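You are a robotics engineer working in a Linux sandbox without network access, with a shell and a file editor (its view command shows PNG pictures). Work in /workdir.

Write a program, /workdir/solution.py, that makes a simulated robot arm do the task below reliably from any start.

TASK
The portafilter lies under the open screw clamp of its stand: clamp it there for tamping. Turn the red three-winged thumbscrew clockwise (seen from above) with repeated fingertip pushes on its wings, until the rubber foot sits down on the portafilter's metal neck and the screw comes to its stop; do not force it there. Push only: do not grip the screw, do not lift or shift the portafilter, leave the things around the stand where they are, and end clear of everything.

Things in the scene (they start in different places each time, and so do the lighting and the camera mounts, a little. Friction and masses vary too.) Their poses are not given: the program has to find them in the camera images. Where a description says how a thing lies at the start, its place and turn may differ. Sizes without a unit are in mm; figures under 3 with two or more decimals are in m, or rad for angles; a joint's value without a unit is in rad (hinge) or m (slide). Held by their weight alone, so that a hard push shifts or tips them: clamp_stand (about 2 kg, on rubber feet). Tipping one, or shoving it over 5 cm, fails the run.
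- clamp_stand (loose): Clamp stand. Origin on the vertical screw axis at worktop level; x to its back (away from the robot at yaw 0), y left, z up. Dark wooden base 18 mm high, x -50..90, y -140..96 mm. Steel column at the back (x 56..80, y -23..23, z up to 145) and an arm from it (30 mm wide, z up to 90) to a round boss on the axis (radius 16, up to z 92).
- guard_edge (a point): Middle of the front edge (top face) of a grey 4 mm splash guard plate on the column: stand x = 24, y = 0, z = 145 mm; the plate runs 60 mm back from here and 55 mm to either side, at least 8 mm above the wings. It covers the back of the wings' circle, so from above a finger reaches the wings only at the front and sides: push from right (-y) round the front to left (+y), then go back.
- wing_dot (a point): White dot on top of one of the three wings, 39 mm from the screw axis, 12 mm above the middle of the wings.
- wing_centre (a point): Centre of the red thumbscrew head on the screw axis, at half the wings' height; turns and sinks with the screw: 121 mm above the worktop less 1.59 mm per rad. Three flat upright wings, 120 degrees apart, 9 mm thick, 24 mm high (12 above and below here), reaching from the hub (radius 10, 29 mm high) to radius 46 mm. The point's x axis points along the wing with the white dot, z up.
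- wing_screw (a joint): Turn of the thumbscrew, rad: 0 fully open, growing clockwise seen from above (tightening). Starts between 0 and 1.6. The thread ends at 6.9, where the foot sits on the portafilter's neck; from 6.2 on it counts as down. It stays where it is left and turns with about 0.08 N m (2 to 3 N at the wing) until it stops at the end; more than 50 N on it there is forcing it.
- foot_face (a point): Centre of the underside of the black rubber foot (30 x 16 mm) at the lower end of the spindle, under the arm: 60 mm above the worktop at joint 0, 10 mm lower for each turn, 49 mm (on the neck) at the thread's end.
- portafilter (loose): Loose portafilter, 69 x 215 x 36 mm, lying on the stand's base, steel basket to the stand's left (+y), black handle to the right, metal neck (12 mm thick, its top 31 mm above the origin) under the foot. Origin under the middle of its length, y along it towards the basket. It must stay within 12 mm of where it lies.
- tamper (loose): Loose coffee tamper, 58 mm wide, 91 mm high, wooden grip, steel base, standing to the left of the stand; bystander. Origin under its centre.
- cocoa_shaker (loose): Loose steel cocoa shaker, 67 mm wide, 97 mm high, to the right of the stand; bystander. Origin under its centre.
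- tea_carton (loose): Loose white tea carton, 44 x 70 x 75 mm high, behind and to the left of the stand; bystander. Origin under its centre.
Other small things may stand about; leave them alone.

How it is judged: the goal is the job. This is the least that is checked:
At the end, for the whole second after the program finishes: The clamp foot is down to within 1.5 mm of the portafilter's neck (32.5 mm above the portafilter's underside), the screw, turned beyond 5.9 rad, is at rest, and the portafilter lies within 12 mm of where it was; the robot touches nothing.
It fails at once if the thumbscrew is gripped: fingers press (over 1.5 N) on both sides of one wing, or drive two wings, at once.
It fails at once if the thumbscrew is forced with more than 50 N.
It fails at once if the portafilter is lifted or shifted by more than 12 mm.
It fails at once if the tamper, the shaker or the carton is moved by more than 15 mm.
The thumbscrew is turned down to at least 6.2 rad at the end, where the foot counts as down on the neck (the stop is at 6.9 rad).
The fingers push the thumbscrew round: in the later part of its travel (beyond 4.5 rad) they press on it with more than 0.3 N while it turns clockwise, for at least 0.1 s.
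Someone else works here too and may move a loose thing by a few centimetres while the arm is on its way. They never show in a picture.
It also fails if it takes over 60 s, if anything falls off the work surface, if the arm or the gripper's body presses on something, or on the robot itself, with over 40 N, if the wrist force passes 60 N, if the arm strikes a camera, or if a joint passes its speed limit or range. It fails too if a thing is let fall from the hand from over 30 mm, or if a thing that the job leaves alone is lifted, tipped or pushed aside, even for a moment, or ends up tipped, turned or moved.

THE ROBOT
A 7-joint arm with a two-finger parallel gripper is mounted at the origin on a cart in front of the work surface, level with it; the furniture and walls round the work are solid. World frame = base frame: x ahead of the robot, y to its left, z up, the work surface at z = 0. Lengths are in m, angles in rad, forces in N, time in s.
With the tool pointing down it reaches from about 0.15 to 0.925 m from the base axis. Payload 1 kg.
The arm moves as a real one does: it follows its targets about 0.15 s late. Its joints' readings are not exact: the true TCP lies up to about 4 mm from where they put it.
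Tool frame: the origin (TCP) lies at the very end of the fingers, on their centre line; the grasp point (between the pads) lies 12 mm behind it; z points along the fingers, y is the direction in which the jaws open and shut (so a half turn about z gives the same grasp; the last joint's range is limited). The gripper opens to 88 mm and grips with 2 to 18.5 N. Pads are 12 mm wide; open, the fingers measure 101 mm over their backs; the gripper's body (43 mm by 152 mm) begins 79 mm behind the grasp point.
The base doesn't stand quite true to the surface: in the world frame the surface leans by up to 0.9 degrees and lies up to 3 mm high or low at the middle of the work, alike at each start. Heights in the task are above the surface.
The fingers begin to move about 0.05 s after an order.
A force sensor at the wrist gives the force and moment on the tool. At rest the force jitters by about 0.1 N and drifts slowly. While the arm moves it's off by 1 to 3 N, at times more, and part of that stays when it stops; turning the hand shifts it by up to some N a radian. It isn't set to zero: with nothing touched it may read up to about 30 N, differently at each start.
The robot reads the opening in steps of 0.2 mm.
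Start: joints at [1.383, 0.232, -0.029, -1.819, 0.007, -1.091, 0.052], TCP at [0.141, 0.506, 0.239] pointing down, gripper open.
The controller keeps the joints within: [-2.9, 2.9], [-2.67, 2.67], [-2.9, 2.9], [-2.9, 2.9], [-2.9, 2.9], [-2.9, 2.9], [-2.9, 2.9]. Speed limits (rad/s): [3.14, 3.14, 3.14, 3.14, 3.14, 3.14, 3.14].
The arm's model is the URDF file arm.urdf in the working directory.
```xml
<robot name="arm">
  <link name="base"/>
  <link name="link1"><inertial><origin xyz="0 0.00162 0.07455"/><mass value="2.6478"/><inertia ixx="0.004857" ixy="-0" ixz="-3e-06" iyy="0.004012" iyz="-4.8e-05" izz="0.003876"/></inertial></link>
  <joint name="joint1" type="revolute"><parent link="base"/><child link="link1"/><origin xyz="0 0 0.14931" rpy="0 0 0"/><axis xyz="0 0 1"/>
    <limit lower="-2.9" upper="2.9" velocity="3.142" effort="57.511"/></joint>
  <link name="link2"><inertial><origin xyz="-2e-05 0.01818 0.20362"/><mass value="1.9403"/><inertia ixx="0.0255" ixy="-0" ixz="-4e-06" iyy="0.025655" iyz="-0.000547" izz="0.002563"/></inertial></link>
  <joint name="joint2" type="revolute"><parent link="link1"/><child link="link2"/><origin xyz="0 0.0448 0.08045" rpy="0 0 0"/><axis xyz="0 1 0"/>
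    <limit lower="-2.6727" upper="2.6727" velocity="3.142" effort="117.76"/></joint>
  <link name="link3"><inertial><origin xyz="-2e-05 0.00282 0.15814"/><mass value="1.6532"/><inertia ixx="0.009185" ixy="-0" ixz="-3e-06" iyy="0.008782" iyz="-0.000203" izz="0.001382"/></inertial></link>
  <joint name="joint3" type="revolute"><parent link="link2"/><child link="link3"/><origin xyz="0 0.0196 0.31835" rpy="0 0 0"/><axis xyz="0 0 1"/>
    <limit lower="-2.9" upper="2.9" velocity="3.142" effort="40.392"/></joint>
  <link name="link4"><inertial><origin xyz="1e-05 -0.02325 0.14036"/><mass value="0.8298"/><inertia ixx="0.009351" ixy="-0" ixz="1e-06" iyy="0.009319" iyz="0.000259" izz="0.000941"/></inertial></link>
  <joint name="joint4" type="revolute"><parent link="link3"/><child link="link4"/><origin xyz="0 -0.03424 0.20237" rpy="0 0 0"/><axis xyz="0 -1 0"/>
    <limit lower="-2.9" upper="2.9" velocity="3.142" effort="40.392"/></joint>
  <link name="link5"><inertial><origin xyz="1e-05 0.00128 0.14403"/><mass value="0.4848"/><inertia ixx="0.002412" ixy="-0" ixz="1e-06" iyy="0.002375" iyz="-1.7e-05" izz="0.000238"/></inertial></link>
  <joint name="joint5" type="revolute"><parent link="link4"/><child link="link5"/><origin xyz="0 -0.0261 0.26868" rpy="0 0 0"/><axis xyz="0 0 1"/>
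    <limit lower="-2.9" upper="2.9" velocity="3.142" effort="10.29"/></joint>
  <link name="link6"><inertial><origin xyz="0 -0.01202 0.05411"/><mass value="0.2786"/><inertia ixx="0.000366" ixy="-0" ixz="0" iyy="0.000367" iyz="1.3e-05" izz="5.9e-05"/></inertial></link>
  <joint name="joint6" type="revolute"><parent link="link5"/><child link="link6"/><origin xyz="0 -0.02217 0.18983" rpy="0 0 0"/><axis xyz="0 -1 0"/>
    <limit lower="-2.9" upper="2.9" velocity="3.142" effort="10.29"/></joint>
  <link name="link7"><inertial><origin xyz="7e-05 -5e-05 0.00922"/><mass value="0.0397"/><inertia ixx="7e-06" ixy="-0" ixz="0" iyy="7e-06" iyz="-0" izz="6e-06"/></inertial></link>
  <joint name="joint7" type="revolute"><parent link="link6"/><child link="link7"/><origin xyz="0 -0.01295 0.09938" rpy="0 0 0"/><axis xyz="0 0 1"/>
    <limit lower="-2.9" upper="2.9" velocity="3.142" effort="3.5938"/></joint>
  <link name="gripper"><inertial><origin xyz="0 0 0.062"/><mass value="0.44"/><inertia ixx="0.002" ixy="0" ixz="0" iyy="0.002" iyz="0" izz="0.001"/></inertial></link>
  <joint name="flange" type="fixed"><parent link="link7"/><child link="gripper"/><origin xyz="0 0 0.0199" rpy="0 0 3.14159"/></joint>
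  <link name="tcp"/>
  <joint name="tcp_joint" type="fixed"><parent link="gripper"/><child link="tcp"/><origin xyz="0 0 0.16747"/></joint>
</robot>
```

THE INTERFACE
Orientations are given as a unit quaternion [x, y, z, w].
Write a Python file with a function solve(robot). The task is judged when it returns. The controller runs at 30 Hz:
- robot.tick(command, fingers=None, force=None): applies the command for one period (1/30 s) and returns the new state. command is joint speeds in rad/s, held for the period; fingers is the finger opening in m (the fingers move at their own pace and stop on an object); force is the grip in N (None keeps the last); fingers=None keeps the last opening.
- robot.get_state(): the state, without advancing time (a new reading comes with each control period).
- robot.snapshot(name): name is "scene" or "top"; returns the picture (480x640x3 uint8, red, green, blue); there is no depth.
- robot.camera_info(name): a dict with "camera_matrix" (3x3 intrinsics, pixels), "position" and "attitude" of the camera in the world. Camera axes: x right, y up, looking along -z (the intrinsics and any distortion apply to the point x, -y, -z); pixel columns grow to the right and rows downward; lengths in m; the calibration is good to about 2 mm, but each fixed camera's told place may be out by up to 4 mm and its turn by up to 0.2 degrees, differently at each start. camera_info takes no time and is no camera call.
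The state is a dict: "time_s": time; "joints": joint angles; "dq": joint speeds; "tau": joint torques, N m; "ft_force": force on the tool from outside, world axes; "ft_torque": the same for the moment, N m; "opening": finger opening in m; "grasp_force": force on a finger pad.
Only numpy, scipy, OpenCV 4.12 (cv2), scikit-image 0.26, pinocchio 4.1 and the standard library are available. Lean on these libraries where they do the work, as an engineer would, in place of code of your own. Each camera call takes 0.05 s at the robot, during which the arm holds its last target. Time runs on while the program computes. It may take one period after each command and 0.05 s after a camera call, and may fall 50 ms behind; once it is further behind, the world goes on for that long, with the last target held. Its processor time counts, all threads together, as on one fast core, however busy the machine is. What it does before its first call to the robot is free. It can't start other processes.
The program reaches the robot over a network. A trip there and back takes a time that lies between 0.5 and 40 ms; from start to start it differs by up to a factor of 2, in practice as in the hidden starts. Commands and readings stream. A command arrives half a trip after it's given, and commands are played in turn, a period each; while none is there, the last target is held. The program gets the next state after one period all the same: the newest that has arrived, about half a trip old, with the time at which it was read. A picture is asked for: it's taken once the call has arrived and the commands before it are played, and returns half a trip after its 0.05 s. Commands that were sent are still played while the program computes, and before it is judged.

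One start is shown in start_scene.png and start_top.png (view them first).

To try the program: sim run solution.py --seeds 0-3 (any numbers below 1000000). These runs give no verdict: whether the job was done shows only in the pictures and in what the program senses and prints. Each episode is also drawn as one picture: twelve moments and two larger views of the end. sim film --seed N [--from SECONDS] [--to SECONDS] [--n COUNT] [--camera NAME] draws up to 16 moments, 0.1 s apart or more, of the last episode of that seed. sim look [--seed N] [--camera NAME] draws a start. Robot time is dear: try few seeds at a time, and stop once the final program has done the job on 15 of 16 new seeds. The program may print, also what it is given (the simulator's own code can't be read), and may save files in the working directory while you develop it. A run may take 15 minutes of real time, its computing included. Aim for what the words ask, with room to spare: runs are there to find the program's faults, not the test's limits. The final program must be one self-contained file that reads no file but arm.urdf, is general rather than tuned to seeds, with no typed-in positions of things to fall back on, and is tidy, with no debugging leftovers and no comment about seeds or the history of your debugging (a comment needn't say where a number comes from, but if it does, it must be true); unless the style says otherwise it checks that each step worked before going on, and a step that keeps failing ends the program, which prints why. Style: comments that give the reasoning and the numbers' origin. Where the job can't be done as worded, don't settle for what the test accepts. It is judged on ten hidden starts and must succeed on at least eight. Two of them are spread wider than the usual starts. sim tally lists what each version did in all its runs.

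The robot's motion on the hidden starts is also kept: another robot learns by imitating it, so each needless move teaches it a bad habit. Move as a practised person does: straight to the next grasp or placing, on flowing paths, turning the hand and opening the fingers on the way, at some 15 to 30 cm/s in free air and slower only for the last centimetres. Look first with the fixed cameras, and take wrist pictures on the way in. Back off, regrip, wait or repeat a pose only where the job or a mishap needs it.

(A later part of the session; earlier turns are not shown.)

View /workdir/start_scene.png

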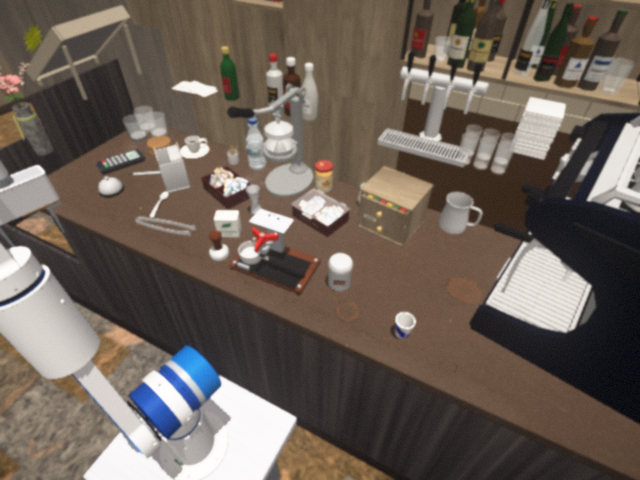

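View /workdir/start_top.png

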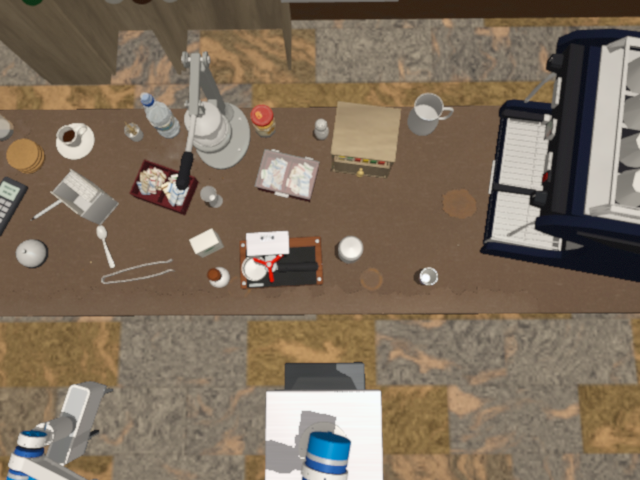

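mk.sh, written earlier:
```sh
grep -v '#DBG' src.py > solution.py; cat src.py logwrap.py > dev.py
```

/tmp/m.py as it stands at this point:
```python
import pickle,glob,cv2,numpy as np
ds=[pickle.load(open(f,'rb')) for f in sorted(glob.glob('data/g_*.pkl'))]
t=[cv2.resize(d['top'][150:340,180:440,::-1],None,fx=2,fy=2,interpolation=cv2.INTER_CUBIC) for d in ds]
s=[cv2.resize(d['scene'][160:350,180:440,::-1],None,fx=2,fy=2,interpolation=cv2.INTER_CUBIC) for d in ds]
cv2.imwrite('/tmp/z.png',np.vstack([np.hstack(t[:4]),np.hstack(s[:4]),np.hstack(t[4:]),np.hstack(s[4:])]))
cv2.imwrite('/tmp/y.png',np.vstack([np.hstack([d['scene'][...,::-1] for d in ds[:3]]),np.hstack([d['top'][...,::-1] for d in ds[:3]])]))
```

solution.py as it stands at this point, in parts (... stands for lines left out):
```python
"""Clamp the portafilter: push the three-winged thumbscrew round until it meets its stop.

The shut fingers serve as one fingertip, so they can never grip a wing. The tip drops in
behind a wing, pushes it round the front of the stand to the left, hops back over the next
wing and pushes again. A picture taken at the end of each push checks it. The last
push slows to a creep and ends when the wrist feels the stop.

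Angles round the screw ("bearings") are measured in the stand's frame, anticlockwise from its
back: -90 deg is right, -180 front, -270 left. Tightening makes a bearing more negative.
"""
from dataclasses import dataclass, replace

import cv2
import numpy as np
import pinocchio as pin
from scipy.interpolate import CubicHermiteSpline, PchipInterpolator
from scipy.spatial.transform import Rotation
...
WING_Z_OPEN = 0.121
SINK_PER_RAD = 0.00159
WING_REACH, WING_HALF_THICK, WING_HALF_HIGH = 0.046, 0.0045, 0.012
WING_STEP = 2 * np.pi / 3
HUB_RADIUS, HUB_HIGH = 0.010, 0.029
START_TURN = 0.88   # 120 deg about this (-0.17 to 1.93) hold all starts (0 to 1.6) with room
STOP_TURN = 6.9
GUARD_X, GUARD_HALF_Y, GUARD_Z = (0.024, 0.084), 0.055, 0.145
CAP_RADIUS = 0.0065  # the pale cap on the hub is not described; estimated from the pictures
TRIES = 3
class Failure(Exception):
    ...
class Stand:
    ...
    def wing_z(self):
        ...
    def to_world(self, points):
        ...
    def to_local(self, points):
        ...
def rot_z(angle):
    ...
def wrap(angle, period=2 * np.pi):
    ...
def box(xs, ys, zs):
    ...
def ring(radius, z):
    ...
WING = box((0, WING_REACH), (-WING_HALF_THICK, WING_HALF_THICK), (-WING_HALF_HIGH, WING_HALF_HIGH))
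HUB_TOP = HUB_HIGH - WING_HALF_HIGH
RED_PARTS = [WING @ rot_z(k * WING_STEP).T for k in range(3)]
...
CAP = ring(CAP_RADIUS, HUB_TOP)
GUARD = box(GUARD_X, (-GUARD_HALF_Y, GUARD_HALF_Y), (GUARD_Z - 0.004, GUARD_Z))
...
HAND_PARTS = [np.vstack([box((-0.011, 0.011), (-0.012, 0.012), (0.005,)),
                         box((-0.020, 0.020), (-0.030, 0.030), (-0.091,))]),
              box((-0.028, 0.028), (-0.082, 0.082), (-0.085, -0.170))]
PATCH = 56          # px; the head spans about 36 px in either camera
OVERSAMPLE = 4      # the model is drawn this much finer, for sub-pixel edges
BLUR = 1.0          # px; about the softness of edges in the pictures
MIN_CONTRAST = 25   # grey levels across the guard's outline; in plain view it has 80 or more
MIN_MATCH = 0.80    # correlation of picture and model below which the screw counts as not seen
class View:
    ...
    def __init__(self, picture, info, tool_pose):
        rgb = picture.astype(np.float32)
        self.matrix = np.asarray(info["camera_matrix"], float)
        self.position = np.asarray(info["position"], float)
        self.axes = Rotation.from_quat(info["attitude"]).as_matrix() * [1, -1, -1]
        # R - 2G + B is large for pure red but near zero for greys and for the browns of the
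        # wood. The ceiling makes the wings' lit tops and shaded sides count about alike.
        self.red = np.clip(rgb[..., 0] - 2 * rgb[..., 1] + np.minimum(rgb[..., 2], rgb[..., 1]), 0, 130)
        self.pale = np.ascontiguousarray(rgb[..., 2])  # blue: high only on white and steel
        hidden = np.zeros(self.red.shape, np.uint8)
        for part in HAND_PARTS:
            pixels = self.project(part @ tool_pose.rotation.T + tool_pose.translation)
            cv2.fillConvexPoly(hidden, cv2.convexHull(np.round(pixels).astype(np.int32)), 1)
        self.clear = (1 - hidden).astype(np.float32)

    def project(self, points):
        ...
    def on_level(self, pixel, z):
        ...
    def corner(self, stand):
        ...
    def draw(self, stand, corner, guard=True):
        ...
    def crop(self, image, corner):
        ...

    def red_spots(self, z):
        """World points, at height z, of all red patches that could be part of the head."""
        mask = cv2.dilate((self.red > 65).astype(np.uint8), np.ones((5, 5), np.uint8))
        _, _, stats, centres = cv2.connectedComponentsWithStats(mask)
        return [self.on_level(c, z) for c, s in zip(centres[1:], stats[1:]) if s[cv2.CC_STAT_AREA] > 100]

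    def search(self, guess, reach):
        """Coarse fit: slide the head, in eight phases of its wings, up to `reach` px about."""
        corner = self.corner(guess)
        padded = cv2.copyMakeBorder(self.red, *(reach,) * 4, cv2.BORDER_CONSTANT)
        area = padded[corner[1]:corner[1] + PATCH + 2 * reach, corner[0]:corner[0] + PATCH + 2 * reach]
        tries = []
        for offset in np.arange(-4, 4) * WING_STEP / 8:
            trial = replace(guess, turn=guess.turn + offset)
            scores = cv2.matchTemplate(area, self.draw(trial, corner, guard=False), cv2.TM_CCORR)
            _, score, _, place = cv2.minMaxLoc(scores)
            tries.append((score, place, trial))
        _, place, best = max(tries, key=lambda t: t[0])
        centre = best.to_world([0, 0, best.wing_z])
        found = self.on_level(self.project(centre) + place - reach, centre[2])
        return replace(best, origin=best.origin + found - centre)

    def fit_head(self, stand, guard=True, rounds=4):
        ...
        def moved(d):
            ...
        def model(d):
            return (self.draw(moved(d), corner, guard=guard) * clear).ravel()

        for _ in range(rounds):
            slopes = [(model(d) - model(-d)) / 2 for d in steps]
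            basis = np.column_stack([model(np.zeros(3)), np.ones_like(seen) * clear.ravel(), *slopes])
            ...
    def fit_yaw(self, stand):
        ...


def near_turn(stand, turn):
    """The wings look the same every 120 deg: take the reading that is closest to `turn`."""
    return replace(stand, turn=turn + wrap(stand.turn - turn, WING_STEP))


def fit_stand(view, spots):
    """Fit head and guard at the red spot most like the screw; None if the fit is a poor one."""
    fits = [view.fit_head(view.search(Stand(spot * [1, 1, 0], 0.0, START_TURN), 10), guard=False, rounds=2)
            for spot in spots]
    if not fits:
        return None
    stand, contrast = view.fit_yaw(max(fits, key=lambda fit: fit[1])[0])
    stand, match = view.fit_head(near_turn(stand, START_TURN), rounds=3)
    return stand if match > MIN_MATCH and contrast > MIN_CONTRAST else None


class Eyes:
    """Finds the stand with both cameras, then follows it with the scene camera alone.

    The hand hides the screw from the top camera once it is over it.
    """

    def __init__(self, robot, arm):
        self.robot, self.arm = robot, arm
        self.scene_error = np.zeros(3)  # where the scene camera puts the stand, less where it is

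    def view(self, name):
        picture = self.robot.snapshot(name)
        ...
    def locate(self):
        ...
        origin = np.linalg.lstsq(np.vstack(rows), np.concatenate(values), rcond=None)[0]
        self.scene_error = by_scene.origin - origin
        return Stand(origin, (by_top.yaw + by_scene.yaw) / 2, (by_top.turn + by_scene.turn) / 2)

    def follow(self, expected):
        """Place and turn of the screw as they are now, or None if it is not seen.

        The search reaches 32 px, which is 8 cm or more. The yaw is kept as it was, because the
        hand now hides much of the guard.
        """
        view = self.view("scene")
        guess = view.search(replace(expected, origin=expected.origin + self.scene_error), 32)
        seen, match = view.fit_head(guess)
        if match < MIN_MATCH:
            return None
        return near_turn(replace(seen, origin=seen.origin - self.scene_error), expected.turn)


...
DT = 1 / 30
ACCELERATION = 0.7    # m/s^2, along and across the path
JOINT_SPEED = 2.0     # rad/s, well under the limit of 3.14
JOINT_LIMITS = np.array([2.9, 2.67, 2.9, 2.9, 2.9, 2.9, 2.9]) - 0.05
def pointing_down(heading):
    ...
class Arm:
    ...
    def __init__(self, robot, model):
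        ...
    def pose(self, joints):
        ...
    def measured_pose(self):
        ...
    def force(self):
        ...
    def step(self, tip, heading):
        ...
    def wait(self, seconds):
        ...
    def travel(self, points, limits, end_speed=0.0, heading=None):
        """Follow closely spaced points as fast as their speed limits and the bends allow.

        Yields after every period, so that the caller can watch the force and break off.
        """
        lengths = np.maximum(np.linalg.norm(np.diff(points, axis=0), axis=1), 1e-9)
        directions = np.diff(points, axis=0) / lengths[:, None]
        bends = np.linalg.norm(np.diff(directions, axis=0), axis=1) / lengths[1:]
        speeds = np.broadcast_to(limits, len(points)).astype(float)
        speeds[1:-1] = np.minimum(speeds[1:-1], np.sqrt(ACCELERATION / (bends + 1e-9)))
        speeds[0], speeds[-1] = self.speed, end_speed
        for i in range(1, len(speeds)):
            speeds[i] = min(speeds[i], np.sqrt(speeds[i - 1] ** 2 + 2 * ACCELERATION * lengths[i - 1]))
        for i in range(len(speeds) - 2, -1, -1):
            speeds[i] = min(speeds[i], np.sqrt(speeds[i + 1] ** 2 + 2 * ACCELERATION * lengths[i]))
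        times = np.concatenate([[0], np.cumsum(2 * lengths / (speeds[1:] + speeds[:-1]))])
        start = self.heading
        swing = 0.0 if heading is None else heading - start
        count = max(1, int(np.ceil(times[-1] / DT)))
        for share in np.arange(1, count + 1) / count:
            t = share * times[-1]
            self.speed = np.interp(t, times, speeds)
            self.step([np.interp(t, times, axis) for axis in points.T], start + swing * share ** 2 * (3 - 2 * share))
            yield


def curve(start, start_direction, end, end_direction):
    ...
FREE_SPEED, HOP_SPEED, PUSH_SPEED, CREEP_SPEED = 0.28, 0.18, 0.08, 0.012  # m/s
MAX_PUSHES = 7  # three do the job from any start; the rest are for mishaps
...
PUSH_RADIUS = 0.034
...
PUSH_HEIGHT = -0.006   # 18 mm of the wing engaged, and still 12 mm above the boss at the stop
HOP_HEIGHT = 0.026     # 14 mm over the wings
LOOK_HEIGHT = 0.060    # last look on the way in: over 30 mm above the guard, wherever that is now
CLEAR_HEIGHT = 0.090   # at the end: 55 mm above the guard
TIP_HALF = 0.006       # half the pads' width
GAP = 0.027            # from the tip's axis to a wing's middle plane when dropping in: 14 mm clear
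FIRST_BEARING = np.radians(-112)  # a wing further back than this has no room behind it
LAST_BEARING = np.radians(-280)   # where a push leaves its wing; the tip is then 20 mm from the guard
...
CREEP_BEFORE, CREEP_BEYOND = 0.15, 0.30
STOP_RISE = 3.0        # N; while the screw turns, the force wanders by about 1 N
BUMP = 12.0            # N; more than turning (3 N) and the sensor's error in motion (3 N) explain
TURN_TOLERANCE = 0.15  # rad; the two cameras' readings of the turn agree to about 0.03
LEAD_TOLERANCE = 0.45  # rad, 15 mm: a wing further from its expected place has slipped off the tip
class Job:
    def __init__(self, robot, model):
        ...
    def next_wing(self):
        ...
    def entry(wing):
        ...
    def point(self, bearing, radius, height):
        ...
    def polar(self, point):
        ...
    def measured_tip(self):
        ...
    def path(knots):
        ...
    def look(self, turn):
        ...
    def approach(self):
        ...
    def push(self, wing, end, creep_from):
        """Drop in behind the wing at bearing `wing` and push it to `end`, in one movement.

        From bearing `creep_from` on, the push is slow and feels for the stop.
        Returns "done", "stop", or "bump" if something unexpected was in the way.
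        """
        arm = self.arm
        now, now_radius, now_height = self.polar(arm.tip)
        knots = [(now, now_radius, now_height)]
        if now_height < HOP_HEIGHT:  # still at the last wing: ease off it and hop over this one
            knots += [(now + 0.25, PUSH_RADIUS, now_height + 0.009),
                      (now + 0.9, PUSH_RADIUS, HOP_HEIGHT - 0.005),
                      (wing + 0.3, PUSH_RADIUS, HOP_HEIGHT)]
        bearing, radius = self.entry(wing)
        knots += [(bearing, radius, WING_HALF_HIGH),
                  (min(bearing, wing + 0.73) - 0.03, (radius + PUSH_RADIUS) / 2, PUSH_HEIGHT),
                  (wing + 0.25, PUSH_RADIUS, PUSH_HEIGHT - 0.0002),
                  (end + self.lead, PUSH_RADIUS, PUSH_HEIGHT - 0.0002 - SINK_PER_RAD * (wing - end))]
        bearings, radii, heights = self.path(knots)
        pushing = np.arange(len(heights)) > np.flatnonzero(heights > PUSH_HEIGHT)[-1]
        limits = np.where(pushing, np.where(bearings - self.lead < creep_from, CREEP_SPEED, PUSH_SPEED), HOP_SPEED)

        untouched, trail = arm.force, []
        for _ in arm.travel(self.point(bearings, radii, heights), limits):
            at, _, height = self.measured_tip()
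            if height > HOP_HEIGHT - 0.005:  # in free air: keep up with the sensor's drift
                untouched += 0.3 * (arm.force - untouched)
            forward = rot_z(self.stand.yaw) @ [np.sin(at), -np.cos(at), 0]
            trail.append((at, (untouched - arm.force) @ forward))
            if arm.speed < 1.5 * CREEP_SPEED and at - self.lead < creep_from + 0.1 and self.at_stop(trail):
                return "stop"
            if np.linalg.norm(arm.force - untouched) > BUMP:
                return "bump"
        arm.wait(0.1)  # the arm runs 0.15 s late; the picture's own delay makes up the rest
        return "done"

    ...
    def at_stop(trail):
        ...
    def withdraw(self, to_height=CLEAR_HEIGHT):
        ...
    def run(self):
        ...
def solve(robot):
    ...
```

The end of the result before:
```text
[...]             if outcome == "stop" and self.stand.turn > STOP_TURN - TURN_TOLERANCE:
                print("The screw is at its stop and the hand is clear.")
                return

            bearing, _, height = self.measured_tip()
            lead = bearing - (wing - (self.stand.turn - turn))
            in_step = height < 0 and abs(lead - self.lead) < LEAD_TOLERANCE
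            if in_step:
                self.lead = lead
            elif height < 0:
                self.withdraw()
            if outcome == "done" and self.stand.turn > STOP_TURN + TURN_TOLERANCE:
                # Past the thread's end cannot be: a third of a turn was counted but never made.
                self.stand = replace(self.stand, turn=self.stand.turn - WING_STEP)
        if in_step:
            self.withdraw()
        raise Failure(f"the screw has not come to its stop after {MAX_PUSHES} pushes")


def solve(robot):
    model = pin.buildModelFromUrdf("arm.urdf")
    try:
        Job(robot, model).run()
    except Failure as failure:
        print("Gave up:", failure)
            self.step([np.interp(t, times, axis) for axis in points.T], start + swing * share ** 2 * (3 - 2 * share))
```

```bash
cd /workdir; python3 - <<'E'
s=open('src.py').read()
def rep(a,b):
    global s
    assert s.count(a)==1,a
    s=s.replace(a,b)
rep('''            self.step([np.interp(t, times, axis) for axis in points.T], start + swing * share ** 2 * (3 - 2 * share))
''','''            eased = share ** 2 * (3 - 2 * share)  # the hand turns on the way, starting and ending softly
            self.step([np.interp(t, times, axis) for axis in points.T], start + swing * eased)
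''')
rep("32 px, which is 8 cm or more.","32 px, which is about 8 cm.")
rep("np.ones_like(seen) * clear.ravel()","clear.ravel()")
rep('''checks it. The last
push slows to a creep and''','''checks it. The last push
slows to a creep and''')
rep('''        bearing, radius = self.entry(wing)
        knots +=''','''        # Down in the gap, forward to the wing, then round with it, sinking as the screw does.
        bearing, radius = self.entry(wing)
        knots +=''')
open('src.py','w').write(s)
E
sh mk.sh; sim run solution.py --seeds 100-107 | grep -v drawn
```

```text
seed 100: ran (11.82 s)
  peaks (forces smoothed over 0.04 s; joint_speed as a share of its limit): {'wrist_N': 8.79, 'joint_speed': 0.2}
  printed:
    Push ended with 'done'; the screw is at 2.66 rad.
    Push ended with 'done'; the screw is at 4.89 rad.
    Push ended with 'stop'; the screw is at 6.88 rad.
    The screw is at its stop and the hand is clear.
seed 101: ran (12.26 s, 0.05 s of it while the program computed)
  peaks (forces smoothed over 0.04 s; joint_speed as a share of its limit): {'wrist_N': 7.49, 'joint_speed': 0.22}
  printed:
    Push ended with 'done'; the screw is at 2.69 rad.
    Push ended with 'done'; the screw is at 4.82 rad.
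    Push ended with 'stop'; the screw is at 6.89 rad.
    The screw is at its stop and the hand is clear.
seed 102: ran (11.7 s)
  peaks (forces smoothed over 0.04 s; joint_speed as a share of its limit): {'wrist_N': 7.84, 'joint_speed': 0.23}
  printed:
    Push ended with 'done'; the screw is at 2.84 rad.
    Push ended with 'done'; the screw is at 4.84 rad.
    Push ended with 'stop'; the screw is at 6.89 rad.
    The screw is at its stop and the hand is clear.
seed 103: ran (12.94 s, 0.06 s of it while the program computed)
  peaks (forces smoothed over 0.04 s; joint_speed as a share of its limit): {'wrist_N': 7.99, 'joint_speed': 0.25}
  printed:
    Push ended with 'done'; the screw is at 2.71 rad.
    Push ended with 'done'; the screw is at 4.83 rad.
    Push ended with 'stop'; the screw is at 6.89 rad.
    The screw is at its stop and the hand is clear.
seed 104: ran (12.04 s)
  peaks (forces smoothed over 0.04 s; joint_speed as a share of its limit): {'wrist_N': 8.13, 'joint_speed': 0.21}
  printed:
    Push ended with 'done'; the screw is at 2.55 rad.
    Push ended with 'done'; the screw is at 4.86 rad.
    Push ended with 'stop'; the screw is at 6.91 rad.
    The screw is at its stop and the hand is clear.
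seed 105: ran (12.05 s)
  peaks (forces smoothed over 0.04 s; joint_speed as a share of its limit): {'wrist_N': 7.46, 'joint_speed': 0.2}
  printed:
    Push ended with 'done'; the screw is at 2.79 rad.
    Push ended with 'done'; the screw is at 4.84 rad.
    Push ended with 'stop'; the screw is at 6.91 rad.
    The screw is at its stop and the hand is clear.
seed 106: ran (13.37 s)
  peaks (forces smoothed over 0.04 s; joint_speed as a share of its limit): {'wrist_N': 7.72, 'joint_speed': 0.22}
  printed:
    Push ended with 'done'; the screw is at 2.67 rad.
    Push ended with 'done'; the screw is at 4.83 rad.
    Push ended with 'stop'; the screw is at 6.90 rad.
    The screw is at its stop and the hand is clear.
seed 107: ran (12.67 s, 0.06 s of it while the program computed)
  peaks (forces smoothed over 0.04 s; joint_speed as a share of its limit): {'wrist_N': 8.46, 'joint_speed': 0.24}
  printed:
    Push ended with 'done'; the screw is at 2.74 rad.
    Push ended with 'done'; the screw is at 4.82 rad.
    Push ended with 'stop'; the screw is at 6.93 rad.
    The screw is at its stop and the hand is clear.
8 run
```

```bash
cd /workdir; sim run solution.py --seeds 108-115 | grep -v "'done'"; sim tally solution.py; ls pics | tail -30
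```

```text
seed 108: ran (12.61 s)
  peaks (forces smoothed over 0.04 s; joint_speed as a share of its limit): {'wrist_N': 8.83, 'joint_speed': 0.21}
  printed:
    Push ended with 'stop'; the screw is at 6.89 rad.
    The screw is at its stop and the hand is clear.
seed 109: ran (12.27 s, 0.05 s of it while the program computed)
  peaks (forces smoothed over 0.04 s; joint_speed as a share of its limit): {'wrist_N': 8.74, 'joint_speed': 0.2}
  printed:
    Push ended with 'stop'; the screw is at 6.93 rad.
    The screw is at its stop and the hand is clear.
seed 110: ran (12.43 s)
  peaks (forces smoothed over 0.04 s; joint_speed as a share of its limit): {'wrist_N': 7.36, 'joint_speed': 0.22}
  printed:
    Push ended with 'stop'; the screw is at 6.92 rad.
    The screw is at its stop and the hand is clear.
seed 111: ran (12.07 s, 0.06 s of it while the program computed)
  peaks (forces smoothed over 0.04 s; joint_speed as a share of its limit): {'wrist_N': 8.17, 'joint_speed': 0.23}
  printed:
    Push ended with 'stop'; the screw is at 6.89 rad.
    The screw is at its stop and the hand is clear.
seed 112: ran (1.78 s, 0.06 s of it while the program computed)
  peaks (forces smoothed over 0.04 s; joint_speed as a share of its limit): {'wrist_N': 0.01, 'joint_speed': 0.0}
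  printed:
    Gave up: the thumbscrew and its guard were not found in both cameras
seed 113: ran (11.98 s)
  peaks (forces smoothed over 0.04 s; joint_speed as a share of its limit): {'wrist_N': 7.65, 'joint_speed': 0.24}
  printed:
    Push ended with 'stop'; the screw is at 6.88 rad.
    The screw is at its stop and the hand is clear.
seed 114: ran (13.03 s, 0.05 s of it while the program computed)
  peaks (forces smoothed over 0.04 s; joint_speed as a share of its limit): {'wrist_N': 7.59, 'joint_speed': 0.27}
  printed:
    Push ended with 'stop'; the screw is at 6.94 rad.
    The screw is at its stop and the hand is clear.
seed 115: ran (12.33 s, 0.05 s of it while the program computed)
  peaks (forces smoothed over 0.04 s; joint_speed as a share of its limit): {'wrist_N': 8.4, 'joint_speed': 0.21}
  printed:
    Push ended with 'stop'; the screw is at 6.91 rad.
    The screw is at its stop and the hand is clear.
seed 108 drawn, picture: /workdir/pics/film_32_108.png
seed 109 drawn, picture: /workdir/pics/film_32_109.png
seed 110 drawn, picture: /workdir/pics/film_32_110.png
seed 111 drawn, picture: /workdir/pics/film_32_111.png
seed 113 drawn, picture: /workdir/pics/film_32_113.png
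seed 114 drawn, picture: /workdir/pics/film_32_114.png
seed 115 drawn, picture: /workdir/pics/film_32_115.png
8 run
version 1, grab.py: 8 runs, on seeds 0-7; peak wrist force 0 N, highest fall 0 mm, largest shift of a thing to be left alone 0 mm
version 2, dev.py: 1 runs, on seeds 0; peak wrist force 8 N, highest fall 0 mm, largest shift of a thing to be left alone 0 mm
version 3, dev.py: 4 runs, on seeds 1-4; peak wrist force 8 N, highest fall 0 mm, largest shift of a thing to be left alone 0 mm
version 4, inj.py: 3 runs, on seeds 5-7; peak wrist force 8 N, highest fall 0 mm, largest shift of a thing to be left alone 0 mm
version 5, solution.py as it stands: 16 runs, on seeds 100-115; peak wrist force 9 N, highest fall 0 mm, largest shift of a thing to be left alone 0 mm
film_13_1.png
film_13_2.png
film_13_3.png
film_13_4.png
film_16_5.png
film_16_6.png
film_16_7.png
film_24_100.png
film_24_101.png
film_24_102.png
film_24_103.png
film_24_104.png
film_24_105.png
film_24_106.png
film_24_107.png
film_32_108.png
film_32_109.png
film_32_110.png
film_32_111.png
film_32_113.png
film_32_114.png
film_32_115.png
film_9_0.png
part_0_3.png
```

```bash
cd /workdir; sim run dev.py --seeds 112; sim look --seed 112
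```

```text
seed 112: ran (1.78 s, 0.06 s of it while the program computed)
  peaks (forces smoothed over 0.04 s; joint_speed as a share of its limit): {'wrist_N': 0.01, 'joint_speed': 0.0}
  printed:
      fit [1.2894 0.5245 0.    ] yaw -0.850 turn 1.796 m 0.869 c 5
      fit [1.2902 0.5246 0.    ] yaw -0.850 turn 1.788 m 0.872 c 5
      fit [ 1.2897  0.5245 -0.    ] yaw -0.850 turn 1.790 m 0.865 c 5
    Gave up: the thumbscrew and its guard were not found in both cameras
    data/r_1799215670512.pkl
1 run
picture: /workdir/pics/look_1.png
```

```bash
cd /workdir; cat > /tmp/u.py <<'E'
import sys;sys.path.insert(0,'/workdir')
from src import *
import pickle
L=pickle.load(open('data/r_1799215670512.pkl','rb'))
tp=pin.SE3(np.diag([1.,-1,-1]),np.array([.141,.506,.239]))
n,I,info,_=L['s'][0];v=View(I,info,tp)
for p in v.red_spots(.12):
    s,m=v.fit_head(v.search(Stand(p*[1,1,0],0.,.88),10),guard=False,rounds=2);print(p,s,m,fit_stand(v,[p]))
cv2.imwrite('/tmp/z.png',np.hstack([I[...,::-1],cv2.cvtColor((v.red*1.9).astype(np.uint8),8),L['s'][1][1][...,::-1]]))
E
python3 /tmp/u.py
```

View /tmp/z.png

```text
  fit [ 1.3006  0.8712 -0.    ] yaw 0.840 turn 1.572 m 0.764 c 5
[1.28640657 0.87120878 0.12      ] Stand(origin=array([ 1.29072721e+00,  8.66952946e-01, -4.16333634e-17]), yaw=0.0, turn=np.float64(0.8229034864902496)) 0.6758330868557143 None
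  fit [1.2892 0.5244 0.    ] yaw -0.850 turn 1.792 m 0.868 c 5
[1.28477026 0.53858698 0.12      ] Stand(origin=array([1.28672230e+00, 5.24531321e-01, 5.55111512e-17]), yaw=0.0, turn=np.float64(0.5703114916220846)) 0.8598413255623525 None
  fit [ 0.8959  0.1746 -0.    ] yaw 0.010 turn 0.857 m 0.586 c 6
[0.90820559 0.17175562 0.12      ] Stand(origin=array([ 8.96103029e-01,  1.74757886e-01, -4.16333634e-17]), yaw=0.0, turn=np.float64(0.8705850648880005)) 0.5811616514899492 None
  fit [ 0.7037 -0.6009  0.    ] yaw 1.000 turn 1.118 m 0.410 c 29
[ 0.72773436 -0.6071871   0.12      ] Stand(origin=array([ 6.99577126e-01, -6.04850146e-01,  4.16333634e-17]), yaw=0.0, turn=np.float64(0.10402192036376692)) 0.4098171150213307 None
  fit [ 0.6779  0.4464 -0.    ] yaw -1.080 turn 1.370 m 0.516 c 38
[0.67608244 0.46066043 0.12      ] Stand(origin=array([ 6.78237423e-01,  4.46807897e-01, -5.55111512e-17]), yaw=0.0, turn=np.float64(0.32680424612473313)) 0.4294866338885637 None
  fit [0.4777 0.1072 0.    ] yaw -0.360 turn 0.181 m 0.922 c 123
[0.47087908 0.10850376 0.12      ] Stand(origin=array([4.77321917e-01, 1.07072286e-01, 5.55111512e-17]), yaw=0.0, turn=np.float64(0.5614234281912985)) 0.8303097023445777 Stand(origin=array([4.77709671e-01, 1.07236427e-01, 5.55111512e-17]), yaw=np.float64(-0.3599999999999995), turn=np.float64(0.18094368113433804))
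```

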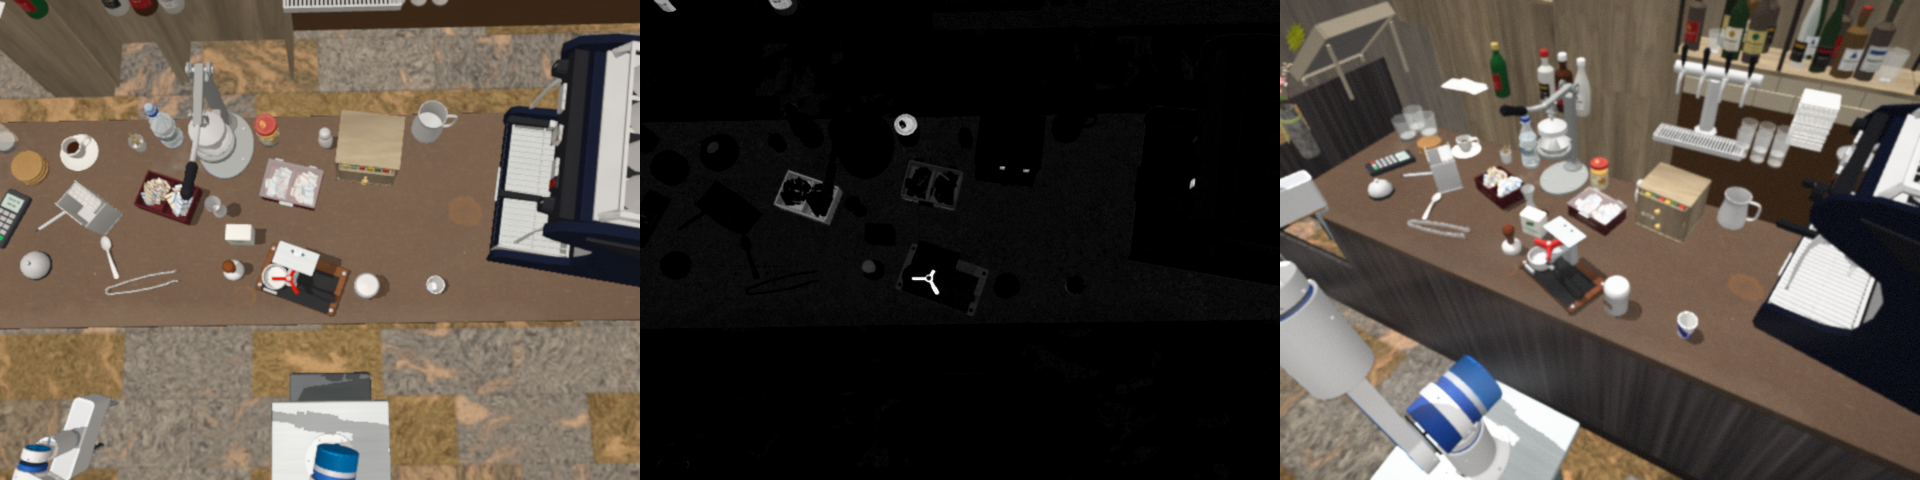

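```bash
cd /workdir; python3 - <<'E'
s=open('src.py').read()
a=s.index("def fit_stand");b=s.index("class Eyes")
s=s[:a]+'''def fit_stand(view, spots):
    """The stand at the first red spot that bears out both head and guard; None if none does.

    Jar lids and bottle labels are red too, so the spots within the arm's reach are tried in
    turn, the most screw-like first.
    """
    fits = [view.fit_head(view.search(Stand(spot * [1, 1, 0], 0.0, START_TURN), 10), guard=False, rounds=2)
            for spot in spots if np.linalg.norm(spot[:2]) < ARM_REACH]
    for rough, _ in sorted(fits, key=lambda fit: -fit[1]):
        stand, contrast = view.fit_yaw(rough)
        stand, match = view.fit_head(near_turn(stand, START_TURN), rounds=3)
        print('  fit', stand.origin.round(4), 'yaw %.3f turn %.3f m %.3f c %.0f'%(stand.yaw,stand.turn,match, contrast))  #DBG
        if match > MIN_MATCH and contrast > MIN_CONTRAST:
            return stand
    return None


'''+s[b:]
s=s.replace("\nTRIES = 3\n","\nARM_REACH = 0.925  # m, from the robot's description\nTRIES = 3\n")
open('src.py','w').write(s)
E
sh mk.sh; sim run dev.py --seeds 112
# offline robustness: darker / brighter / tinted versions of saved start pictures
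cat > /tmp/v.py <<'E'
import sys;sys.path.insert(0,'/workdir')
from solution import *
import pickle,glob
tp=pin.SE3(np.diag([1.,-1,-1]),np.array([.141,.506,.239]))
class A:
    def measured_pose(s):return tp
for f in sorted(glob.glob('data/g_*.pkl')):
    d=pickle.load(open(f,'rb'));out=[]
    for g in ([1,1,1],[.5,.5,.5],[1.4,1.4,1.4],[1.15,.95,.8],[.8,.95,1.15],[1.1,.9,1]):
        class R:
            def snapshot(s,n):return np.clip(d[n]*np.array(g),0,255).astype(np.uint8)
            def camera_info(s,n):return d[n+'_info']
            def get_state(s):return None
        try:
            s=Eyes(R(),A()).locate();v=np.r_[s.origin*1e3,s.yaw,s.turn]
            if not out:v0=v
            out.append('%.1fmm/%.2f'%(np.linalg.norm((v-v0)[:3]),np.abs(v-v0)[3:].max()))
        except Failure:out.append('FAIL')
    print(out)
E
python3 /tmp/v.py
```

```text
seed 112: ran (12.42 s)
  peaks (forces smoothed over 0.04 s; joint_speed as a share of its limit): {'wrist_N': 7.68, 'joint_speed': 0.21}
  printed:
      fit [0.4777 0.1072 0.    ] yaw -0.360 turn 0.182 m 0.922 c 123
      fit [0.479  0.1032 0.    ] yaw -0.350 turn 0.174 m 0.966 c 94
      follow 2.58 [0.6 0.4 0. ] exp 0.178 turn 0.166 m 0.968
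      follow 4.69 [-0.5 -1.1 -0. ] exp 2.699 turn 2.669 m 0.946
    Push ended with 'done'; the screw is at 2.67 rad.
      lead 0.223
      follow 7.31 [ 0.1 -0.  -0. ] exp 4.784 turn 4.863 m 0.956
    Push ended with 'done'; the screw is at 4.86 rad.
      lead 0.247
      follow 11.12 [-0.7 -0.6  0. ] exp 6.870 turn 6.904 m 0.952
    Push ended with 'stop'; the screw is at 6.90 rad.
    The screw is at its stop and the hand is clear.
    data/r_1799215723094.pkl
seed 112 drawn, picture: /workdir/pics/film_34_112.png
1 run
['0.0mm/0.00', '0.1mm/0.01', '0.6mm/0.02', '0.2mm/0.01', '0.3mm/0.00', '0.5mm/0.01']
['0.0mm/0.00', '0.1mm/0.01', '0.2mm/0.00', '0.1mm/0.01', '0.1mm/0.01', '0.3mm/0.00']
['0.0mm/0.00', '0.1mm/0.00', '0.6mm/0.00', '0.1mm/0.00', '0.1mm/0.01', '0.5mm/0.01']
['0.0mm/0.00', '0.1mm/0.00', '0.4mm/0.01', '0.1mm/0.00', '0.2mm/0.01', 'FAIL']
['0.0mm/0.00', '0.0mm/0.01', '0.7mm/0.02', '0.2mm/0.00', '0.2mm/0.01', '0.5mm/0.01']
['0.0mm/0.00', '0.1mm/0.00', '0.4mm/0.01', '0.1mm/0.00', '0.1mm/0.01', '0.4mm/0.00']
['0.0mm/0.00', '0.1mm/0.01', '0.4mm/0.01', '0.0mm/0.00', '0.3mm/0.02', '0.6mm/0.01']
['0.0mm/0.00', '0.1mm/0.00', '0.3mm/0.01', '0.1mm/0.00', '0.1mm/0.01', '0.3mm/0.00']
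```

```bash
cd /workdir; python3 - <<'E'
s=open('src.py').read()
a=s.index("        mask = cv2.dilate(");b=s.index("    def search(")
s=s[:a]+'''        spots = []
        for level in (110, 65):  # the first parts it from reddish wood, the second finds it in dim light
            mask = cv2.dilate((self.red > level).astype(np.uint8), np.ones((5, 5), np.uint8))
            _, _, stats, centres = cv2.connectedComponentsWithStats(mask)
            for centre in centres[1:][stats[1:, cv2.CC_STAT_AREA] > 100]:
                spot = self.on_level(centre, z)
                if all(np.linalg.norm(spot - other) > 0.01 for other in spots):
                    spots.append(spot)
        return spots

'''+s[b:]
open('src.py','w').write(s)
E
sh mk.sh; python3 /tmp/v.py | grep -c FAIL; python3 /tmp/v.py | sed -n 4p
```

```text
1
['0.0mm/0.00', '0.0mm/0.00', '0.4mm/0.01', '0.0mm/0.00', '0.2mm/0.00', 'FAIL']
```

```bash
cd /workdir; sed 's/from solution/from src/; s/sorted(glob.glob(.data\/g_\*.pkl.))/&[3:4]/' /tmp/v.py > /tmp/w.py; python3 /tmp/w.py
```

```text
  fit [0.5354 0.0435 0.    ] yaw -0.020 turn 0.560 m 0.919 c 112
  fit [0.53   0.0476 0.    ] yaw -0.020 turn 0.548 m 0.955 c 80
  fit [0.5354 0.0435 0.    ] yaw -0.020 turn 0.560 m 0.915 c 57
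  fit [0.5301 0.0476 0.    ] yaw -0.020 turn 0.549 m 0.937 c 40
  fit [0.5351 0.0432 0.    ] yaw -0.030 turn 0.546 m 0.890 c 111
  fit [0.5295 0.0472 0.    ] yaw -0.020 turn 0.544 m 0.963 c 70
  fit [0.5354 0.0435 0.    ] yaw -0.030 turn 0.549 m 0.894 c 90
  fit [ 0.5301  0.0476 -0.    ] yaw -0.010 turn 0.561 m 0.951 c 64
  fit [0.5352 0.0434 0.    ] yaw -0.020 turn 0.562 m 0.884 c 127
  fit [ 0.53    0.0478 -0.    ] yaw -0.020 turn 0.541 m 0.922 c 81
  fit [0.5357 0.0439 0.    ] yaw -0.030 turn 0.545 m 0.780 c 113
  fit [ 0.6821  0.4372 -0.    ] yaw 0.880 turn 1.215 m 0.360 c 22
  fit [0.7584 0.4574 0.    ] yaw -0.730 turn 0.941 m 0.276 c 8
  fit [0.5357 0.0439 0.    ] yaw -0.030 turn 0.545 m 0.780 c 113
  fit [ 0.6821  0.4372 -0.    ] yaw 0.880 turn 1.215 m 0.360 c 22
  fit [0.7584 0.4574 0.    ] yaw -0.730 turn 0.941 m 0.276 c 8
  fit [0.5357 0.0439 0.    ] yaw -0.030 turn 0.545 m 0.780 c 113
  fit [ 0.6821  0.4372 -0.    ] yaw 0.880 turn 1.215 m 0.360 c 22
  fit [0.7584 0.4574 0.    ] yaw -0.730 turn 0.941 m 0.276 c 8
['0.0mm/0.00', '0.0mm/0.00', '0.4mm/0.01', '0.0mm/0.00', '0.2mm/0.00', 'FAIL']
```

```bash
cd /workdir; python3 - <<'E'
s=open('src.py').read()
a=s.index("        spots = []\n");b=s.index("    def search(")
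s=s[:a]+'''        mask = cv2.dilate((self.red > 45).astype(np.uint8), np.ones((5, 5), np.uint8))
        _, _, stats, centres = cv2.connectedComponentsWithStats(mask)
        return [self.on_level(centre, z) for centre in centres[1:][stats[1:, cv2.CC_STAT_AREA] > 100]]

'''+s[b:]
a=s.index("        # R - 2G + B is large");b=s.index("        self.pale =")
s=s[:a]+'''        # R - 2G + B is large for pure red, zero for greys and small for browns. The floor takes
        # out the wood; the ceiling makes the wings' lit tops and shaded sides count about alike.
        redness = rgb[..., 0] - 2 * rgb[..., 1] + np.minimum(rgb[..., 2], rgb[..., 1])
        self.red = np.clip(redness, 20, 130) - 20
'''+s[b:]
open('src.py','w').write(s)
E
sh mk.sh; python3 /tmp/v.py; python3 /tmp/w.py | grep fit | awk '{print $(NF-2)}' | xargs; sim run solution.py --seeds 200-215 | grep -v -e "'done'" -e drawn; sim tally solution.py
```

```text
['0.0mm/0.00', '0.2mm/0.01', '0.5mm/0.01', '0.1mm/0.01', '0.3mm/0.01', '0.4mm/0.01']
['0.0mm/0.00', '0.2mm/0.01', '0.3mm/0.01', '0.0mm/0.00', '0.2mm/0.01', '0.3mm/0.01']
['0.0mm/0.00', '0.2mm/0.00', '0.6mm/0.02', '0.2mm/0.01', '0.1mm/0.00', '0.4mm/0.01']
['0.0mm/0.00', '0.1mm/0.01', '0.5mm/0.02', '0.1mm/0.01', '0.1mm/0.01', '0.4mm/0.01']
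['0.0mm/0.00', '0.2mm/0.00', '0.6mm/0.01', '0.1mm/0.01', '0.3mm/0.01', '0.5mm/0.00']
['0.0mm/0.00', '0.4mm/0.01', '0.4mm/0.03', '0.1mm/0.01', '0.2mm/0.01', '0.3mm/0.01']
['0.0mm/0.00', '0.2mm/0.00', '0.6mm/0.00', '0.2mm/0.00', '0.1mm/0.01', '0.4mm/0.00']
['0.0mm/0.00', '0.3mm/0.01', '0.3mm/0.00', '0.1mm/0.01', '0.2mm/0.01', '0.1mm/0.01']
0.901 0.935 0.857 0.865 0.890 0.960 0.913 0.960 0.850 0.881 0.836 0.923
seed 200: ran (12.72 s, 0.05 s of it while the program computed)
  peaks (forces smoothed over 0.04 s; joint_speed as a share of its limit): {'wrist_N': 8.16, 'joint_speed': 0.23}
  printed:
    Push ended with 'stop'; the screw is at 6.88 rad.
    The screw is at its stop and the hand is clear.
seed 201: ran (12.32 s, 0.06 s of it while the program computed)
  peaks (forces smoothed over 0.04 s; joint_speed as a share of its limit): {'wrist_N': 8.07, 'joint_speed': 0.22}
  printed:
    Push ended with 'stop'; the screw is at 6.90 rad.
    The screw is at its stop and the hand is clear.
seed 202: ran (13.02 s)
  peaks (forces smoothed over 0.04 s; joint_speed as a share of its limit): {'wrist_N': 7.82, 'joint_speed': 0.24}
  printed:
    Push ended with 'stop'; the screw is at 6.90 rad.
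    The screw is at its stop and the hand is clear.
seed 203: ran (11.79 s, 0.07 s of it while the program computed)
  peaks (forces smoothed over 0.04 s; joint_speed as a share of its limit): {'wrist_N': 7.88, 'joint_speed': 0.21}
  printed:
    Push ended with 'stop'; the screw is at 6.87 rad.
    The screw is at its stop and the hand is clear.
seed 204: ran (12.32 s)
  peaks (forces smoothed over 0.04 s; joint_speed as a share of its limit): {'wrist_N': 8.2, 'joint_speed': 0.2}
  printed:
    Push ended with 'stop'; the screw is at 6.91 rad.
    The screw is at its stop and the hand is clear.
seed 205: ran (12.12 s)
  peaks (forces smoothed over 0.04 s; joint_speed as a share of its limit): {'wrist_N': 7.31, 'joint_speed': 0.21}
  printed:
    Push ended with 'stop'; the screw is at 6.91 rad.
    The screw is at its stop and the hand is clear.
seed 206: ran (12.53 s, 0.05 s of it while the program computed)
  peaks (forces smoothed over 0.04 s; joint_speed as a share of its limit): {'wrist_N': 8.06, 'joint_speed': 0.24}
  printed:
    Push ended with 'stop'; the screw is at 6.91 rad.
    The screw is at its stop and the hand is clear.
seed 207: ran (12.48 s)
  peaks (forces smoothed over 0.04 s; joint_speed as a share of its limit): {'wrist_N': 7.63, 'joint_speed': 0.22}
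  printed:
    Push ended with 'stop'; the screw is at 6.93 rad.
    The screw is at its stop and the hand is clear.
seed 208: ran (12.7 s, 0.05 s of it while the program computed)
  peaks (forces smoothed over 0.04 s; joint_speed as a share of its limit): {'wrist_N': 7.94, 'joint_speed': 0.23}
  printed:
    Push ended with 'stop'; the screw is at 6.89 rad.
    The screw is at its stop and the hand is clear.
seed 209: ran (12.58 s)
  peaks (forces smoothed over 0.04 s; joint_speed as a share of its limit): {'wrist_N': 8.24, 'joint_speed': 0.2}
  printed:
    Push ended with 'stop'; the screw is at 6.91 rad.
    The screw is at its stop and the hand is clear.
seed 210: ran (12.1 s)
  peaks (forces smoothed over 0.04 s; joint_speed as a share of its limit): {'wrist_N': 8.7, 'joint_speed': 0.23}
  printed:
    Push ended with 'stop'; the screw is at 6.91 rad.
    The screw is at its stop and the hand is clear.
seed 211: ran (12.72 s)
  peaks (forces smoothed over 0.04 s; joint_speed as a share of its limit): {'wrist_N': 8.56, 'joint_speed': 0.24}
  printed:
    Push ended with 'stop'; the screw is at 6.92 rad.
    The screw is at its stop and the hand is clear.
seed 212: ran (12.82 s)
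  peaks (forces smoothed over 0.04 s; joint_speed as a share of its limit): {'wrist_N': 8.46, 'joint_speed': 0.26}
  printed:
    Push ended with 'stop'; the screw is at 6.93 rad.
    The screw is at its stop and the hand is clear.
seed 213: ran (12.47 s)
  peaks (forces smoothed over 0.04 s; joint_speed as a share of its limit): {'wrist_N': 8.36, 'joint_speed': 0.2}
  printed:
    Push ended with 'stop'; the screw is at 6.91 rad.
    The screw is at its stop and the hand is clear.
seed 214: ran (12.32 s, 0.06 s of it while the program computed)
  peaks (forces smoothed over 0.04 s; joint_speed as a share of its limit): {'wrist_N': 8.52, 'joint_speed': 0.22}
  printed:
    Push ended with 'stop'; the screw is at 6.88 rad.
    The screw is at its stop and the hand is clear.
seed 215: ran (12.59 s, 0.06 s of it while the program computed)
  peaks (forces smoothed over 0.04 s; joint_speed as a share of its limit): {'wrist_N': 7.12, 'joint_speed': 0.23}
  printed:
    Push ended with 'stop'; the screw is at 6.89 rad.
    The screw is at its stop and the hand is clear.
16 run
version 1, grab.py: 8 runs, on seeds 0-7; peak wrist force 0 N, highest fall 0 mm, largest shift of a thing to be left alone 0 mm
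version 2, dev.py: 1 runs, on seeds 0; peak wrist force 8 N, highest fall 0 mm, largest shift of a thing to be left alone 0 mm
version 3, dev.py: 4 runs, on seeds 1-4; peak wrist force 8 N, highest fall 0 mm, largest shift of a thing to be left alone 0 mm
version 4, inj.py: 3 runs, on seeds 5-7; peak wrist force 8 N, highest fall 0 mm, largest shift of a thing to be left alone 0 mm
version 5, solution.py: 16 runs, on seeds 100-115; peak wrist force 9 N, highest fall 0 mm, largest shift of a thing to be left alone 0 mm
version 6, dev.py: 1 runs, on seeds 112; peak wrist force 0 N, highest fall 0 mm, largest shift of a thing to be left alone 0 mm
version 7, dev.py: 1 runs, on seeds 112; peak wrist force 8 N, highest fall 0 mm, largest shift of a thing to be left alone 0 mm
version 8, solution.py as it stands: 16 runs, on seeds 200-215; peak wrist force 9 N, highest fall 0 mm, largest shift of a thing to be left alone 0 mm
```

```bash
cd /workdir; cp pics/film_*_212.png /tmp/end.png; mkdir -p /tmp/dev; mv part1.py part2.py src.py dev.py inj.py logwrap.py grab.py mk.sh data /tmp/dev/; rm -rf __pycache__; grep -n -i -e dbg -e seed solution.py; grep -n "print(" solution.py; ls
```

View /tmp/end.png

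```text
485:                print(f"The stand has been moved by {1000 * shift:.0f} mm.")
567:            print(f"Push ended with '{outcome}'; the screw is at {self.stand.turn:.2f} rad.")
569:                print("The screw is at its stop and the hand is clear.")
592:        print("Gave up:", failure)
arm.urdf
pics
solution.py
start_scene.png
start_top.png
```

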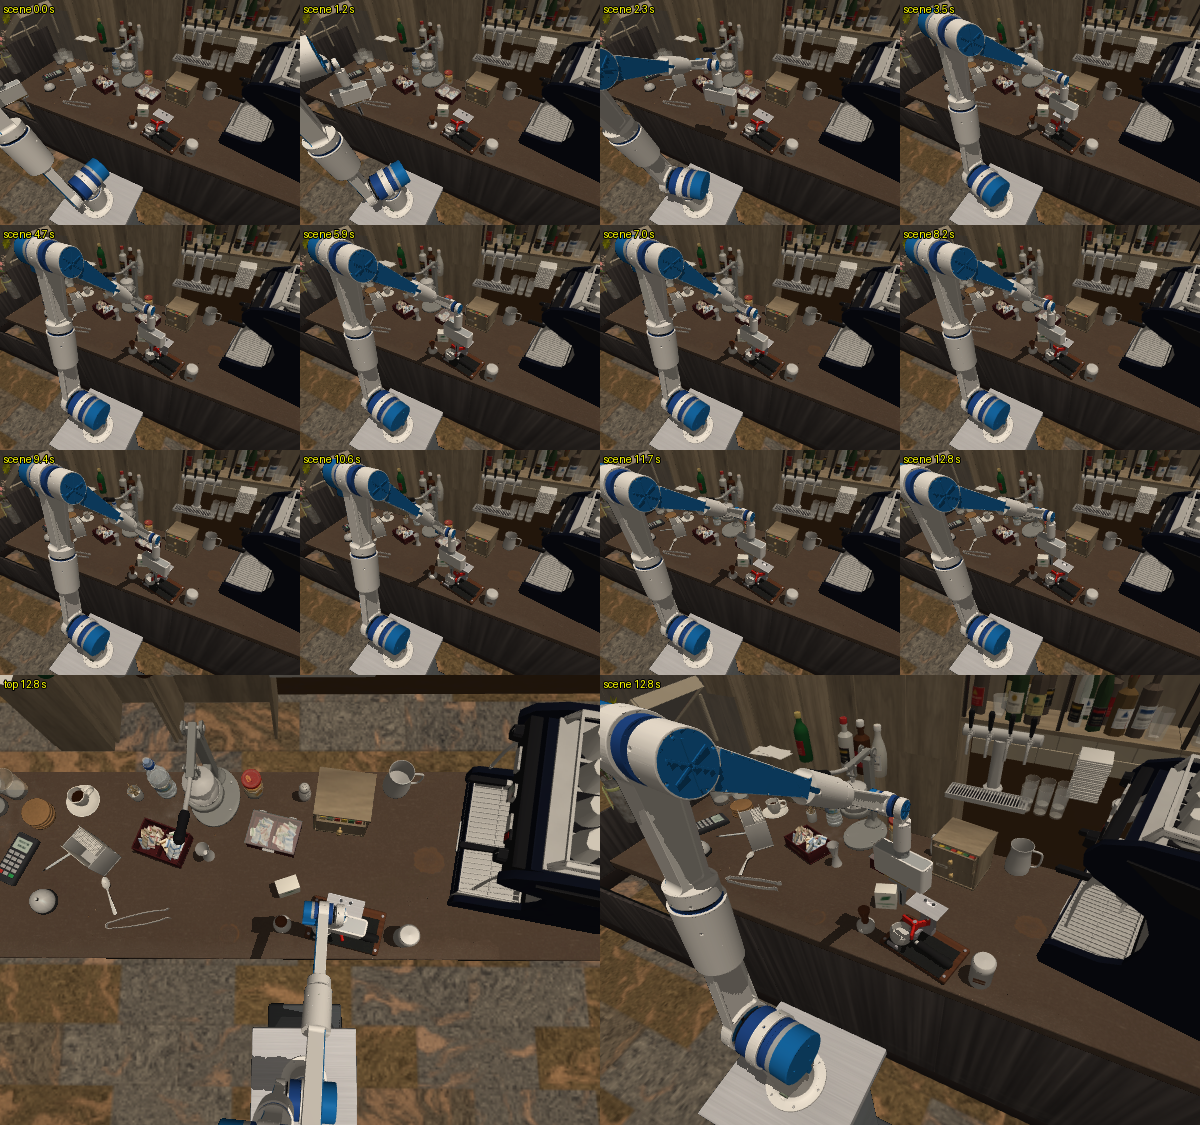

